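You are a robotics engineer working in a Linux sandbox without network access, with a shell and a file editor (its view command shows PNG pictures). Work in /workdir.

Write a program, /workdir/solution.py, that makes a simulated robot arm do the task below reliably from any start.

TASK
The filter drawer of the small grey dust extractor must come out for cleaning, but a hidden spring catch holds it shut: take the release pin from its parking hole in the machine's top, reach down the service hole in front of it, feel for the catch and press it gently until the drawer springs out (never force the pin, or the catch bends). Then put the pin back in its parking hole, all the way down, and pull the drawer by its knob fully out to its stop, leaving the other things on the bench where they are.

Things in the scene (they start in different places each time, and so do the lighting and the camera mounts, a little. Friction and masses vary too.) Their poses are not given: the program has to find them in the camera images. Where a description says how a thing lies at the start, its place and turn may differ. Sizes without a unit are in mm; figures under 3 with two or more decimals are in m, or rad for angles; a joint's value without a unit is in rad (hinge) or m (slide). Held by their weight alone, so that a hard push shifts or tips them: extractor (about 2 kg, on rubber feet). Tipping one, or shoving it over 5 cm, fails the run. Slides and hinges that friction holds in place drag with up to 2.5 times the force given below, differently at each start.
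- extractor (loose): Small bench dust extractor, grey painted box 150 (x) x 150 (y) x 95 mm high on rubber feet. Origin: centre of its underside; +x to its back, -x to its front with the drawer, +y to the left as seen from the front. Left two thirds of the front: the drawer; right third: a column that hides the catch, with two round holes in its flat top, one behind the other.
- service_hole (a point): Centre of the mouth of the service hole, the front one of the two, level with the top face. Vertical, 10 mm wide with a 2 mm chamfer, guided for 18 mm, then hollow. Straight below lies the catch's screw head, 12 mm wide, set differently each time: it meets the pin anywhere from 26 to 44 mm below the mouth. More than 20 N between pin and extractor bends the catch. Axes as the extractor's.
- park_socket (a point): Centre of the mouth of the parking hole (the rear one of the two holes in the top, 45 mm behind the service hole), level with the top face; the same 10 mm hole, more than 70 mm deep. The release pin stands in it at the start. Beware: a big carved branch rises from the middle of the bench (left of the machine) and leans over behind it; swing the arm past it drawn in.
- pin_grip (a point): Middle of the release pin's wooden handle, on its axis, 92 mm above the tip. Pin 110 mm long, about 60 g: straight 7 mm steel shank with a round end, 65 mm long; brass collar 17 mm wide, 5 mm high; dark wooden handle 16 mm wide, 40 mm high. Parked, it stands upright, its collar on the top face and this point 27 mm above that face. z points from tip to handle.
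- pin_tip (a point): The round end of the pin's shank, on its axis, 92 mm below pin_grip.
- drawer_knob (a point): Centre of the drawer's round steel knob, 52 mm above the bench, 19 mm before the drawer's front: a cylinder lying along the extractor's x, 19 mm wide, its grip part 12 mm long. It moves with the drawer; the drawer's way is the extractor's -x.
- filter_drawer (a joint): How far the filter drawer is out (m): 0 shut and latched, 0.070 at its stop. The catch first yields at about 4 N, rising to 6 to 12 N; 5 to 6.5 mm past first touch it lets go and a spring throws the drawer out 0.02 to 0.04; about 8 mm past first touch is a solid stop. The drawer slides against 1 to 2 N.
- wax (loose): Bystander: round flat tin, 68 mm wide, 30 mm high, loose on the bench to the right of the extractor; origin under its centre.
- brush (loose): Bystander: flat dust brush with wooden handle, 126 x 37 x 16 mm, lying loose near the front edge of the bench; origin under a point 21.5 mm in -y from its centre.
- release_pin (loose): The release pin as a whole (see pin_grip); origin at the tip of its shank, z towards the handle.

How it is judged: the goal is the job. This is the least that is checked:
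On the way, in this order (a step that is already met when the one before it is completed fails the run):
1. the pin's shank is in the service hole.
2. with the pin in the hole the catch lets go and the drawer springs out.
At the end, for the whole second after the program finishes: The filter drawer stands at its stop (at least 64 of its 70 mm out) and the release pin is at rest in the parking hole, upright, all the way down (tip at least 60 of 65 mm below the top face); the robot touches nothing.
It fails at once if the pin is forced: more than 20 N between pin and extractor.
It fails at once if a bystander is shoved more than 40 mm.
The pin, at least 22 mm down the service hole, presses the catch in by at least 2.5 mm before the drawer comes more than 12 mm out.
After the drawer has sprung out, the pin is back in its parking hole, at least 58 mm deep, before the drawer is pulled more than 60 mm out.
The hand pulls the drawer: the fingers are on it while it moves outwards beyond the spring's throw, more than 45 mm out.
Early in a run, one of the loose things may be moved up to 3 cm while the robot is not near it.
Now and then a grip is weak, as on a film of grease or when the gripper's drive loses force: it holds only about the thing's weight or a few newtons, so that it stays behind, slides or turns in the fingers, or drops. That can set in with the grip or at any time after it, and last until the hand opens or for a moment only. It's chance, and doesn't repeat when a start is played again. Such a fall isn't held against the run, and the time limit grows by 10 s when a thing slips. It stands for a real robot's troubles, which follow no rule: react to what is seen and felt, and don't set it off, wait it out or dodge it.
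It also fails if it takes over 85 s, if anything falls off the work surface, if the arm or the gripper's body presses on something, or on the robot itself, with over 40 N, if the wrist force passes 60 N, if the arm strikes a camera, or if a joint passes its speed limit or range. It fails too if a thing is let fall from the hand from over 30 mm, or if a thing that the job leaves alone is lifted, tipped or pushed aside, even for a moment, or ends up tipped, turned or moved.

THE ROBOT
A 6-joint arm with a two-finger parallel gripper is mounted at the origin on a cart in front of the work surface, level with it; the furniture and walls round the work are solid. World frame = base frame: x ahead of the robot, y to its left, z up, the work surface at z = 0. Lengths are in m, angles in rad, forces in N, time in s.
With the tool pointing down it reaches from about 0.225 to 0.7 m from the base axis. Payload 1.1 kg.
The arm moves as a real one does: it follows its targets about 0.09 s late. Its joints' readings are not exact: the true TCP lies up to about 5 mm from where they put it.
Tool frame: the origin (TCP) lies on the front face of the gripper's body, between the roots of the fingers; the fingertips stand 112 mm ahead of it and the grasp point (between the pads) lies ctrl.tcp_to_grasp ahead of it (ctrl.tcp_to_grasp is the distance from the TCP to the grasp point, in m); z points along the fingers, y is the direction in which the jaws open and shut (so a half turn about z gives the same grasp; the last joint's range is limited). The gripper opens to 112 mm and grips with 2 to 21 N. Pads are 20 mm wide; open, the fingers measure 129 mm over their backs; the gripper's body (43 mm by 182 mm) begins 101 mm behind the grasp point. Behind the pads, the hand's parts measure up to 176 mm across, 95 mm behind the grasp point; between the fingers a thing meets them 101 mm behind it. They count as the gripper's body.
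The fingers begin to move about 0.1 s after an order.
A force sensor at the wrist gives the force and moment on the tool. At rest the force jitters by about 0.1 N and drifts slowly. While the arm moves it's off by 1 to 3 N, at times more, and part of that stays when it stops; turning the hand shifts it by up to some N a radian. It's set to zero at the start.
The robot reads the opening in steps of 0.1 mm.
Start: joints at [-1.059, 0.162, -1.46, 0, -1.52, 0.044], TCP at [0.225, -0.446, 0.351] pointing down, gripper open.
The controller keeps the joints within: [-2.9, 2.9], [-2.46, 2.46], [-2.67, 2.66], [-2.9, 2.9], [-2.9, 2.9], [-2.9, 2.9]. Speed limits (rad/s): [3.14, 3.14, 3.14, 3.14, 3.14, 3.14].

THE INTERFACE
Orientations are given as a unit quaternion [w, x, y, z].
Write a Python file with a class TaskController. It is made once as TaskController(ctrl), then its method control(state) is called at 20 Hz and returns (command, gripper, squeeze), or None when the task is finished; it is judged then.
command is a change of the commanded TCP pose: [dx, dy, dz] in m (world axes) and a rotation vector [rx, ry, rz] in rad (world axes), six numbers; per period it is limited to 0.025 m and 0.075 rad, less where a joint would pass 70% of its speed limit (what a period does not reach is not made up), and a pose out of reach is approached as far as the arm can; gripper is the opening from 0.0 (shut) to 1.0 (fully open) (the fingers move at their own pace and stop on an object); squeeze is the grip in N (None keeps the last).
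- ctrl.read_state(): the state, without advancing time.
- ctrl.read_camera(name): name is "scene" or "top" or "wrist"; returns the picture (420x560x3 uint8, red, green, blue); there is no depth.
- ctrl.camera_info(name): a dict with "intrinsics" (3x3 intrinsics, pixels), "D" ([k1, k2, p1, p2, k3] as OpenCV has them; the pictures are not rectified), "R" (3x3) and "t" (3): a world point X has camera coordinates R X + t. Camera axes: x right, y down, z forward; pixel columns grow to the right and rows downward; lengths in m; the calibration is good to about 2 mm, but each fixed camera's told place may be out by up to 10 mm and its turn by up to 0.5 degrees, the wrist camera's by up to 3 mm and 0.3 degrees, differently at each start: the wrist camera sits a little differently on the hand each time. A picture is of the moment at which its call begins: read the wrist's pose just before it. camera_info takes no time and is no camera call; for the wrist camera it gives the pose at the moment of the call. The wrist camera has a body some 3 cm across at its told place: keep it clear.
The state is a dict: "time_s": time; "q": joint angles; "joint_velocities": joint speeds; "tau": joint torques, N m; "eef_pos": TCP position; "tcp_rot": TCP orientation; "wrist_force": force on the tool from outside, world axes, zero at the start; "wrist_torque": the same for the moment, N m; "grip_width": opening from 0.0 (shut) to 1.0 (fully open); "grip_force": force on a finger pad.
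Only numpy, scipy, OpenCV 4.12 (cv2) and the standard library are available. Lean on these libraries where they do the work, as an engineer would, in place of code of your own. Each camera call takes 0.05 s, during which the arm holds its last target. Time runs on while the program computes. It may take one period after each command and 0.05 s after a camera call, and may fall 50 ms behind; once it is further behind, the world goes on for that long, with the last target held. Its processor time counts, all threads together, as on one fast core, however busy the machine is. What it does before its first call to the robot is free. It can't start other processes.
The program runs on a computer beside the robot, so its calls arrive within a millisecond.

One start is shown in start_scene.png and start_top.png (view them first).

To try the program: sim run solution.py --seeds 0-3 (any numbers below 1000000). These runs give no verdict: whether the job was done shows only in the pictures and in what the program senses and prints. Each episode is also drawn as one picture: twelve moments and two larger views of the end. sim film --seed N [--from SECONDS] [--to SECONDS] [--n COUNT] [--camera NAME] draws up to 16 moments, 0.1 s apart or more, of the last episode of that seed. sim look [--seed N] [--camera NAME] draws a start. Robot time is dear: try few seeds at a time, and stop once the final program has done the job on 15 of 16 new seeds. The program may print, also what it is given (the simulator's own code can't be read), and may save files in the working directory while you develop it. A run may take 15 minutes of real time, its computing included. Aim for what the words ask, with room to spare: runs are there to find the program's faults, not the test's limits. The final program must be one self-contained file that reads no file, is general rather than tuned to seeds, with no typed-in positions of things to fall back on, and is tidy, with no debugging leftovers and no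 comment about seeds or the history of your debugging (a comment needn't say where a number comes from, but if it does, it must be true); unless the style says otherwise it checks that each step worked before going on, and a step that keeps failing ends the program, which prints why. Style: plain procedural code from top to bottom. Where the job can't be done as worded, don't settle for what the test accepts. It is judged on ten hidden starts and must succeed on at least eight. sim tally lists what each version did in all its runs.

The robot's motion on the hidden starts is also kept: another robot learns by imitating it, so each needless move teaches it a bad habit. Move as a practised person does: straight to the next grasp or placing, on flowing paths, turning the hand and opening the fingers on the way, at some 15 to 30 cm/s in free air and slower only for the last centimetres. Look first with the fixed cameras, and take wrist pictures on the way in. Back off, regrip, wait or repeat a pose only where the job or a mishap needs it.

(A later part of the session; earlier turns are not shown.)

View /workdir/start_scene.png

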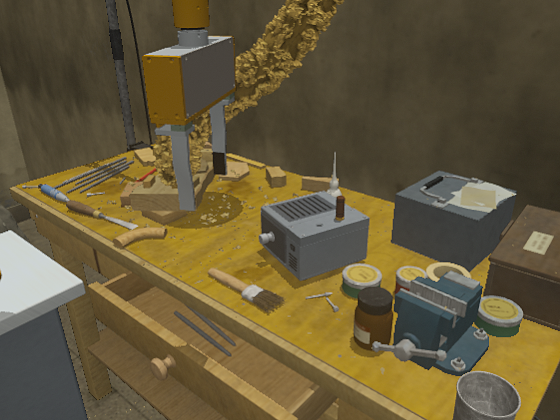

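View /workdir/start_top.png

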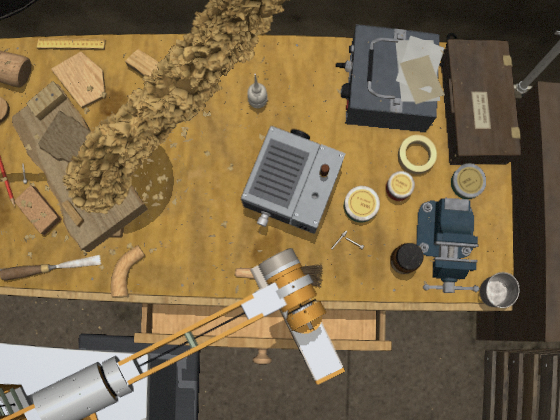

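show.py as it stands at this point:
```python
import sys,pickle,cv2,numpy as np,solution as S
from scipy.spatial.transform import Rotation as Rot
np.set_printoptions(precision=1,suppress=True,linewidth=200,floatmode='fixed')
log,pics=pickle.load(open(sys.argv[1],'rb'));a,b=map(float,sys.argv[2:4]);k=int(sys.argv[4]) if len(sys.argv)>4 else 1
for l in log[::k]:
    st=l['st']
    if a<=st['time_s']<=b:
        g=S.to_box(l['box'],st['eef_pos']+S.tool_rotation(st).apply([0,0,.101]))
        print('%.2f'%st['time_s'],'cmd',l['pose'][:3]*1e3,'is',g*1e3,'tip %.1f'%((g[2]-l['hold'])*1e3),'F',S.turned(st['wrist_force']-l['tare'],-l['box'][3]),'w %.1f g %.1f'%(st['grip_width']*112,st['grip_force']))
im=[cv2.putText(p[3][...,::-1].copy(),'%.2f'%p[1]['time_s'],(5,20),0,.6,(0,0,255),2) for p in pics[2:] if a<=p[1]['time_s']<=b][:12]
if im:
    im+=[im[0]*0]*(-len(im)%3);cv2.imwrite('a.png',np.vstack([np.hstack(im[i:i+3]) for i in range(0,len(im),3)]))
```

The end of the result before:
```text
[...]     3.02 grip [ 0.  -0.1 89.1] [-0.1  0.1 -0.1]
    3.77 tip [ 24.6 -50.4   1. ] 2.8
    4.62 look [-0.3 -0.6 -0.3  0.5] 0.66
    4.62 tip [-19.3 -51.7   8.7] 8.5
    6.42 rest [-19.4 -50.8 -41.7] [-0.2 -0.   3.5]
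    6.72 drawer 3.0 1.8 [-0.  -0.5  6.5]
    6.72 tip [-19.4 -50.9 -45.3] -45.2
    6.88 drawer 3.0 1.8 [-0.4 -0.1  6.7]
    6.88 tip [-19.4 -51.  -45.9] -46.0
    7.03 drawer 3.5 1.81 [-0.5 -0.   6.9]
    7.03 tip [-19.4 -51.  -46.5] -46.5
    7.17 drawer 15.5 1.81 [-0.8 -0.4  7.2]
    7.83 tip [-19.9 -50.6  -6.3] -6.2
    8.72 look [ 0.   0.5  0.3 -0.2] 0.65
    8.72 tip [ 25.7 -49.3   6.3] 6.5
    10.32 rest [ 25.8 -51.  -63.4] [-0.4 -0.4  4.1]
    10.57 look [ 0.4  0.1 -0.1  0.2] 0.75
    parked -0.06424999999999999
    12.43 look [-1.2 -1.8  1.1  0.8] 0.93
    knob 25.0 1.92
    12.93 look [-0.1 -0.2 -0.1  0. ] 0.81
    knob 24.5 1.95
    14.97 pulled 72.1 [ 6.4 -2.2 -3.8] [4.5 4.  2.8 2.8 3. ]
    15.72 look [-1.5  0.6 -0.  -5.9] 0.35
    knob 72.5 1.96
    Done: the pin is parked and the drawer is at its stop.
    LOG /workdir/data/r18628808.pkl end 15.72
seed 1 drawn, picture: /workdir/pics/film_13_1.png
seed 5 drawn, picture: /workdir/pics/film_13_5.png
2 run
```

```bash
cd /workdir; python3 show.py data/r18626237.pkl 9.7 16; sim film --seed 1 --from 1 --to 14 --n 16 --camera top
```

View /workdir/a.png

View /workdir/pics/film_13_1.png

```text
9.70 cmd [ 25.0 -50.9  19.9] is [ 25.6 -51.2  24.1] tip -63.8 F [ 0.0 -0.1  3.4] w 15.5 g 20.0
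9.75 cmd [ 25.6 -51.2  24.1] is [ 25.6 -51.2  24.1] tip -63.9 F [ 0.1 -0.3  4.9] w 15.5 g 20.0
9.80 cmd [ 25.6 -51.2  24.1] is [ 25.6 -51.2  24.1] tip -64.9 F [-0.1 -0.4  5.5] w 15.5 g 20.0
9.85 cmd [ 25.6 -51.2  24.1] is [ 25.6 -51.2  24.1] tip -64.9 F [-0.2 -0.3  4.4] w 15.5 g 20.0
9.90 cmd [ 25.6 -51.2  24.1] is [ 25.6 -51.2  24.1] tip -64.9 F [-0.2 -0.4  4.0] w 15.5 g 20.0
9.95 cmd [ 25.6 -51.2  24.1] is [ 26.0 -51.6  23.1] tip -65.9 F [ 1.0 -1.1  0.4] w 18.5 g 0.0
10.00 cmd [ 25.6 -51.2  24.1] is [ 25.2 -51.5  22.0] tip -67.0 F [ 0.5 -0.4 -0.3] w 23.9 g 0.0
10.10 cmd [ 25.6 -51.2  24.6] is [ 25.0 -51.3  21.7] tip -67.3 F [ 0.4 -0.4  0.3] w 36.7 g 0.0
10.15 cmd [ 25.6 -51.2  25.7] is [ 24.8 -51.2  21.7] tip -67.3 F [ 0.4 -0.4  0.8] w 41.4 g 0.0
10.20 cmd [ 25.6 -51.2  27.7] is [ 24.8 -51.2  22.0] tip -67.0 F [ 0.5 -0.3  0.8] w 43.1 g 0.0
10.25 cmd [ 25.6 -51.2  30.9] is [ 24.9 -51.2  22.8] tip -66.2 F [ 0.4 -0.5  0.6] w 43.7 g 0.0
10.30 cmd [ 25.6 -51.2  35.7] is [ 25.0 -51.3  24.1] tip -64.9 F [ 1.3 -0.8  0.3] w 44.0 g 0.0
10.35 cmd [ 25.6 -51.2  41.6] is [ 25.1 -51.3  26.1] tip -62.9 F [ 0.6 -0.8  0.5] w 44.0 g 0.0
10.40 cmd [ 25.4 -51.1  48.2] is [ 25.0 -51.3  29.1] tip -59.9 F [ 0.7 -0.4 -0.6] w 44.0 g 0.0
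10.45 cmd [ 24.8 -50.8  54.7] is [ 25.0 -51.4  34.0] tip -55.0 F [ 0.2 -0.3  1.4] w 44.0 g 0.0
10.50 cmd [ 23.7 -50.2  60.6] is [ 25.0 -51.7  40.5] tip -48.5 F [ 1.4 -0.4 -0.5] w 44.0 g 0.0
10.55 cmd [ 21.7 -49.2  65.2] is [ 24.8 -52.1  47.7] tip -41.3 F [ 0.6 -1.8 -0.5] w 44.0 g 0.0
10.60 cmd [ 18.8 -47.6  68.2] is [ 23.9 -52.7  54.8] tip -34.2 F [ 2.3 -0.0  0.2] w 44.0 g 0.0
10.65 cmd [ 15.0 -45.6  69.5] is [ 21.9 -53.6  60.8] tip -28.2 F [ 0.9 -1.0  0.0] w 44.0 g 0.0
10.70 cmd [ 10.4 -43.2  69.5] is [ 19.8 -54.2  65.8] tip -23.2 F [ 0.6 -1.5  1.7] w 44.0 g 0.0
10.75 cmd [  5.3 -40.5  68.6] is [ 17.5 -51.9  69.8] tip -19.2 F [ 0.2 -0.2  0.1] w 44.0 g 0.0
10.80 cmd [ -0.1 -37.7  67.3] is [ 14.3 -48.9  71.4] tip -17.6 F [-0.8  0.8  0.4] w 44.0 g 0.0
10.85 cmd [ -5.6 -34.8  65.7] is [  9.9 -46.2  71.4] tip -17.6 F [-1.0  0.9  2.3] w 44.0 g 0.0
10.90 cmd [-11.1 -31.9  64.0] is [  4.9 -43.3  70.5] tip -18.5 F [0.7 0.5 2.1] w 44.0 g 0.0
10.95 cmd [-16.7 -29.0  62.3] is [ -0.3 -40.1  69.2] tip -19.8 F [1.5 1.4 2.9] w 44.0 g 0.0
11.00 cmd [-22.2 -26.0  60.7] is [ -5.5 -36.8  67.7] tip -21.3 F [ 1.3 -1.7  1.5] w 44.0 g 0.0
11.05 cmd [-27.7 -23.1  59.0] is [-10.8 -33.2  66.2] tip -22.8 F [-0.4 -0.6  2.8] w 44.0 g 0.0
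11.10 cmd [-33.3 -20.2  57.4] is [-15.8 -29.4  64.6] tip -24.4 F [ 0.6 -0.3  1.7] w 44.0 g 0.0
11.15 cmd [-38.8 -17.3  55.7] is [-20.8 -25.1  63.1] tip -25.9 F [2.3 0.8 0.3] w 44.0 g 0.0
11.20 cmd [-44.4 -14.4  54.0] is [-26.2 -21.9  61.5] tip -27.5 F [0.7 1.0 2.0] w 44.0 g 0.0
11.25 cmd [-49.9 -11.5  52.4] is [-32.1 -22.6  59.3] tip -29.7 F [ 9.2 -4.9 -3.0] w 44.0 g 0.0
11.30 cmd [-55.4  -8.5  50.7] is [-42.4 -22.4  57.3] tip -31.7 F [-1.6  0.6  1.9] w 44.0 g 0.0
11.35 cmd [-61.0  -5.6  49.1] is [-45.9 -15.6  56.2] tip -32.8 F [1.6 1.7 1.4] w 44.0 g 0.0
11.40 cmd [-66.5  -2.7  47.4] is [-49.7  -9.6  55.0] tip -34.0 F [ 3.9  3.0 -1.2] w 44.0 g 0.0
11.45 cmd [-72.1   0.2  45.8] is [-55.9  -7.4  53.5] tip -35.5 F [2.0 0.2 0.5] w 44.0 g 0.0
11.50 cmd [-77.6   3.1  44.1] is [-61.5  -4.9  52.0] tip -37.0 F [1.2 0.6 0.6] w 44.0 g 0.0
11.55 cmd [-83.1   6.0  42.4] is [-67.1  -2.0  50.4] tip -38.6 F [ 1.3 -0.0  3.0] w 44.0 g 0.0
11.60 cmd [-88.7   9.0  40.8] is [-72.3   1.7  48.8] tip -40.2 F [-0.2  1.7  1.0] w 44.0 g 0.0
11.65 cmd [-94.1  11.8  39.1] is [-77.7   4.9  47.2] tip -41.8 F [1.4 0.1 1.6] w 44.0 g 0.0
11.70 cmd [-99.4  14.6  37.3] is [-83.2   8.1  45.5] tip -43.5 F [ 0.7  1.8 -0.3] w 44.0 g 0.0
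11.75 cmd [-104.3   17.2   35.2] is [-88.7  11.1  43.9] tip -45.1 F [1.8 1.1 2.1] w 44.0 g 0.0
11.80 cmd [-108.5   19.5   32.7] is [-94.1  14.0  42.1] tip -46.9 F [1.7 3.4 1.8] w 44.0 g 0.0
11.85 cmd [-111.7   21.4   29.7] is [-99.2  16.8  40.2] tip -48.8 F [-0.2  2.1  3.5] w 44.0 g 0.0
11.90 cmd [-116.7   22.7   26.0] is [-103.2   20.7   37.2] tip -51.8 F [0.3 3.0 3.9] w 44.0 g 0.0
12.00 cmd [-119.8   23.6   21.7] is [-109.7   22.7   32.7] tip -56.3 F [3.0 1.4 0.9] w 44.0 g 0.0
12.05 cmd [-121.5   24.1   16.9] is [-112.3   23.0   31.0] tip -58.0 F [2.5 2.4 2.1] w 44.0 g 0.0
12.10 cmd [-122.2   24.3   11.7] is [-115.6   23.7   27.6] tip -61.4 F [2.3 4.0 0.0] w 44.0 g 0.0
12.15 cmd [-122.3   24.4    6.4] is [-118.3   23.9   23.2] tip -65.8 F [1.0 2.9 1.2] w 44.0 g 0.0
12.20 cmd [-122.0   24.4    0.9] is [-120.1   23.4   18.7] tip -70.3 F [0.3 2.4 2.3] w 44.0 g 0.0
12.25 cmd [-121.6   24.4   -4.4] is [-120.3   23.5   14.4] tip -74.6 F [0.8 3.1 2.2] w 44.0 g 0.0
12.30 cmd [-121.1   24.4   -9.7] is [-120.1   23.5    9.2] tip -79.8 F [2.0 2.6 2.6] w 44.0 g 0.0
12.35 cmd [-120.5   24.4  -14.7] is [-120.1   23.7    3.4] tip -85.6 F [2.1 2.3 1.1] w 44.0 g 0.0
12.45 cmd [-120.0   24.4  -19.4] is [-120.6   24.0   -6.6] tip -95.6 F [0.9 2.8 2.1] w 44.0 g 0.0
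12.50 cmd [-119.6   24.4  -23.6] is [-119.7   23.5  -10.0] tip -99.0 F [0.6 2.4 3.5] w 44.0 g 0.0
12.55 cmd [-119.3   24.4  -27.4] is [-119.4   23.4  -14.6] tip -103.6 F [2.0 2.7 3.1] w 44.0 g 0.0
12.60 cmd [-119.1   24.4  -30.7] is [-119.3   23.5  -19.5] tip -108.5 F [0.9 3.0 2.2] w 44.0 g 0.0
12.65 cmd [-119.0   24.4  -33.6] is [-119.1   23.6  -24.0] tip -113.0 F [1.4 2.6 2.5] w 44.0 g 0.0
12.70 cmd [-119.0   24.4  -36.2] is [-119.0   23.7  -27.9] tip -116.9 F [0.8 2.2 3.1] w 44.0 g 0.0
12.75 cmd [-119.0   24.4  -38.4] is [-118.9   23.8  -31.3] tip -120.3 F [0.6 1.4 2.5] w 44.0 g 0.0
12.80 cmd [-119.0   24.4  -40.1] is [-118.8   23.9  -34.3] tip -123.3 F [1.4 2.3 1.7] w 44.0 g 0.0
12.85 cmd [-119.0   24.4  -41.4] is [-118.7   24.0  -36.8] tip -125.8 F [1.5 2.8 1.7] w 44.0 g 0.0
12.90 cmd [-119.0   24.4  -42.2] is [-118.7   24.0  -38.9] tip -127.9 F [2.4 3.1 1.6] w 41.1 g 0.0
12.95 cmd [-119.0   24.4  -42.7] is [-118.7   24.1  -40.5] tip -129.5 F [1.4 2.8 2.3] w 36.0 g 0.0
13.00 cmd [-119.0   24.4  -42.9] is [-118.6   24.2  -41.6] tip -130.6 F [1.5 1.7 2.1] w 33.4 g 0.0
13.05 cmd [-119.0   24.4  -43.0] is [-118.6   24.2  -42.3] tip -131.3 F [1.0 2.4 2.0] w 32.5 g 0.0
13.10 cmd [-119.0   24.4  -43.0] is [-118.5   24.2  -42.7] tip -131.7 F [-0.3  0.0 -0.2] w 32.2 g 0.0
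13.15 cmd [-119.0   24.4  -43.0] is [-118.5   24.2  -42.9] tip -131.9 F [-0.4 -0.1 -0.1] w 32.1 g 0.0
13.20 cmd [-119.0   24.4  -43.0] is [-118.4   24.2  -42.9] tip -131.9 F [-0.4 -0.4 -0.0] w 32.1 g 0.0
13.25 cmd [-119.0   24.4  -43.0] is [-118.4   24.2  -42.9] tip -131.9 F [-0.3 -0.1 -0.1] w 29.1 g 0.0
13.30 cmd [-119.0   24.4  -43.0] is [-118.4   24.2  -42.9] tip -131.9 F [-0.4  0.0  0.0] w 23.6 g 0.0
13.35 cmd [-119.0   24.4  -43.0] is [-118.4   24.2  -42.9] tip -131.9 F [-0.1 -0.1 -0.2] w 18.4 g 16.1
13.40 cmd [-119.7   24.4  -43.0] is [-118.4   24.2  -42.9] tip -131.9 F [-0.4 -0.3  0.1] w 18.4 g 16.0
13.45 cmd [-121.3   24.4  -43.0] is [-118.4   24.2  -42.9] tip -131.9 F [-0.2 -0.6  0.3] w 18.4 g 16.0
13.50 cmd [-124.2   24.4  -43.0] is [-118.4   24.2  -43.0] tip -132.0 F [-0.4 -0.4  1.5] w 18.4 g 16.0
13.55 cmd [-128.1   24.4  -43.0] is [-118.9   24.2  -43.0] tip -132.0 F [ 0.8 -0.4  1.3] w 18.4 g 16.0
13.60 cmd [-132.5   24.4  -43.0] is [-120.6   24.2  -43.0] tip -132.0 F [ 1.1 -1.1  0.3] w 18.4 g 16.0
13.65 cmd [-137.0   24.4  -43.0] is [-122.2   24.2  -42.9] tip -131.9 F [ 4.4 -1.5 -2.9] w 18.4 g 16.0
13.70 cmd [-141.5   24.4  -43.0] is [-125.8   24.2  -42.9] tip -131.9 F [ 3.5 -3.0 -4.1] w 18.4 g 16.0
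13.75 cmd [-146.0   24.4  -43.0] is [-131.0   24.1  -43.0] tip -132.0 F [ 4.2 -1.4 -1.1] w 18.4 g 16.0
13.80 cmd [-150.2   24.4  -43.0] is [-135.8   24.1  -42.9] tip -131.9 F [ 4.2 -2.7 -2.6] w 18.4 g 16.0
13.85 cmd [-153.9   24.4  -43.0] is [-140.8   24.1  -43.0] tip -132.0 F [ 3.7 -1.0 -3.6] w 18.4 g 16.0
13.90 cmd [-156.7   24.4  -43.0] is [-145.6   24.0  -43.0] tip -132.0 F [ 3.6 -1.6 -2.0] w 18.4 g 16.0
13.95 cmd [-158.7   24.4  -43.0] is [-149.9   24.0  -43.0] tip -132.0 F [ 2.0 -1.1 -2.0] w 18.4 g 16.0
14.00 cmd [-160.2   24.4  -43.0] is [-153.6   24.0  -43.0] tip -132.0 F [ 2.7 -1.7 -1.6] w 18.4 g 16.0
14.05 cmd [-161.4   24.4  -43.0] is [-156.4   24.0  -43.0] tip -132.0 F [ 2.6 -1.7 -0.8] w 18.4 g 16.0
14.10 cmd [-162.7   24.4  -43.0] is [-158.5   23.9  -43.0] tip -132.0 F [ 2.1 -1.0 -1.2] w 18.4 g 16.0
14.15 cmd [-163.9   24.4  -43.0] is [-160.1   23.9  -43.1] tip -132.1 F [ 2.9 -1.1 -1.3] w 18.4 g 16.0
14.20 cmd [-165.2   24.4  -43.0] is [-161.5   23.9  -43.1] tip -132.1 F [ 2.7 -1.1 -0.8] w 18.4 g 16.0
14.25 cmd [-166.4   24.4  -43.0] is [-162.8   23.9  -43.1] tip -132.1 F [ 2.4 -1.6 -0.6] w 18.4 g 16.0
14.30 cmd [-167.7   24.4  -43.0] is [-164.0   23.9  -43.1] tip -132.1 F [ 2.2 -1.3 -1.6] w 18.4 g 16.0
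14.35 cmd [-168.9   24.4  -43.0] is [-165.3   23.9  -43.1] tip -132.1 F [ 2.2 -1.5 -1.3] w 18.4 g 16.0
14.40 cmd [-170.2   24.4  -43.0] is [-166.4   23.9  -43.0] tip -132.0 F [ 3.8 -1.1 -2.7] w 18.4 g 16.0
14.45 cmd [-171.3   24.4  -43.0] is [-166.6   24.3  -42.9] tip -131.9 F [ 5.2 -2.3 -5.9] w 18.4 g 16.0
14.50 cmd [-172.2   24.4  -43.0] is [-167.2   25.3  -42.9] tip -131.9 F [ 5.1 -1.1 -5.6] w 18.4 g 16.0
14.55 cmd [-167.9   25.6  -42.9] is [-167.9   25.6  -42.9] tip -131.9 F [ 6.6 -1.2 -5.8] w 18.4 g 16.0
14.60 cmd [-167.9   25.6  -42.9] is [-168.8   25.8  -43.0] tip -132.0 F [ 4.9 -1.1 -4.3] w 18.4 g 16.0
14.65 cmd [-167.9   25.6  -42.9] is [-168.8   25.8  -43.1] tip -132.1 F [ 3.7 -1.9 -2.2] w 18.4 g 16.0
14.70 cmd [-167.9   25.6  -42.9] is [-168.8   25.8  -43.1] tip -132.1 F [ 3.1 -1.1 -1.2] w 18.4 g 16.0
14.75 cmd [-167.9   25.6  -42.9] is [-170.4   26.9  -43.6] tip -132.6 F [ 1.3 -0.8 -0.5] w 21.2 g 0.4
14.80 cmd [-168.2   25.6  -42.0] is [-171.7   27.5  -44.6] tip -133.6 F [-0.6  0.4 -1.3] w 26.6 g 0.0
14.85 cmd [-168.7   25.6  -40.0] is [-170.9   26.9  -44.0] tip -133.0 F [-0.1  0.1  0.5] w 32.8 g 0.0
14.90 cmd [-169.7   25.6  -36.2] is [-171.2   27.0  -44.3] tip -133.3 F [-0.6  0.3 -0.8] w 39.3 g 0.0
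14.95 cmd [-171.0   25.6  -31.2] is [-171.4   26.9  -43.5] tip -132.5 F [-0.5 -0.5 -1.1] w 42.3 g 0.0
15.00 cmd [-172.5   25.6  -25.6] is [-172.1   27.0  -41.2] tip -130.2 F [ 0.5 -0.7 -0.2] w 43.4 g 0.0
15.05 cmd [-173.9   25.6  -20.5] is [-172.6   26.9  -37.0] tip -126.0 F [-0.4  0.3 -0.5] w 43.8 g 0.0
15.10 cmd [-175.0   25.6  -16.5] is [-173.1   26.7  -31.5] tip -120.5 F [-0.6 -1.3  0.1] w 44.0 g 0.0
15.15 cmd [-175.6   25.6  -14.2] is [-173.7   26.4  -25.7] tip -114.7 F [-0.3 -1.0 -0.5] w 44.0 g 0.0
15.20 cmd [-175.8   25.6  -13.2] is [-174.2   26.1  -20.6] tip -109.6 F [-0.5 -0.9 -1.3] w 44.0 g 0.0
15.25 cmd [-175.9   25.6  -12.9] is [-174.6   25.9  -16.7] tip -105.7 F [-0.5 -0.0 -0.4] w 44.0 g 0.0
15.30 cmd [-175.9   25.6  -12.9] is [-174.9   25.7  -14.5] tip -103.5 F [-0.9  0.4 -0.5] w 44.0 g 0.0
picture: /workdir/pics/part_0_1.png
```

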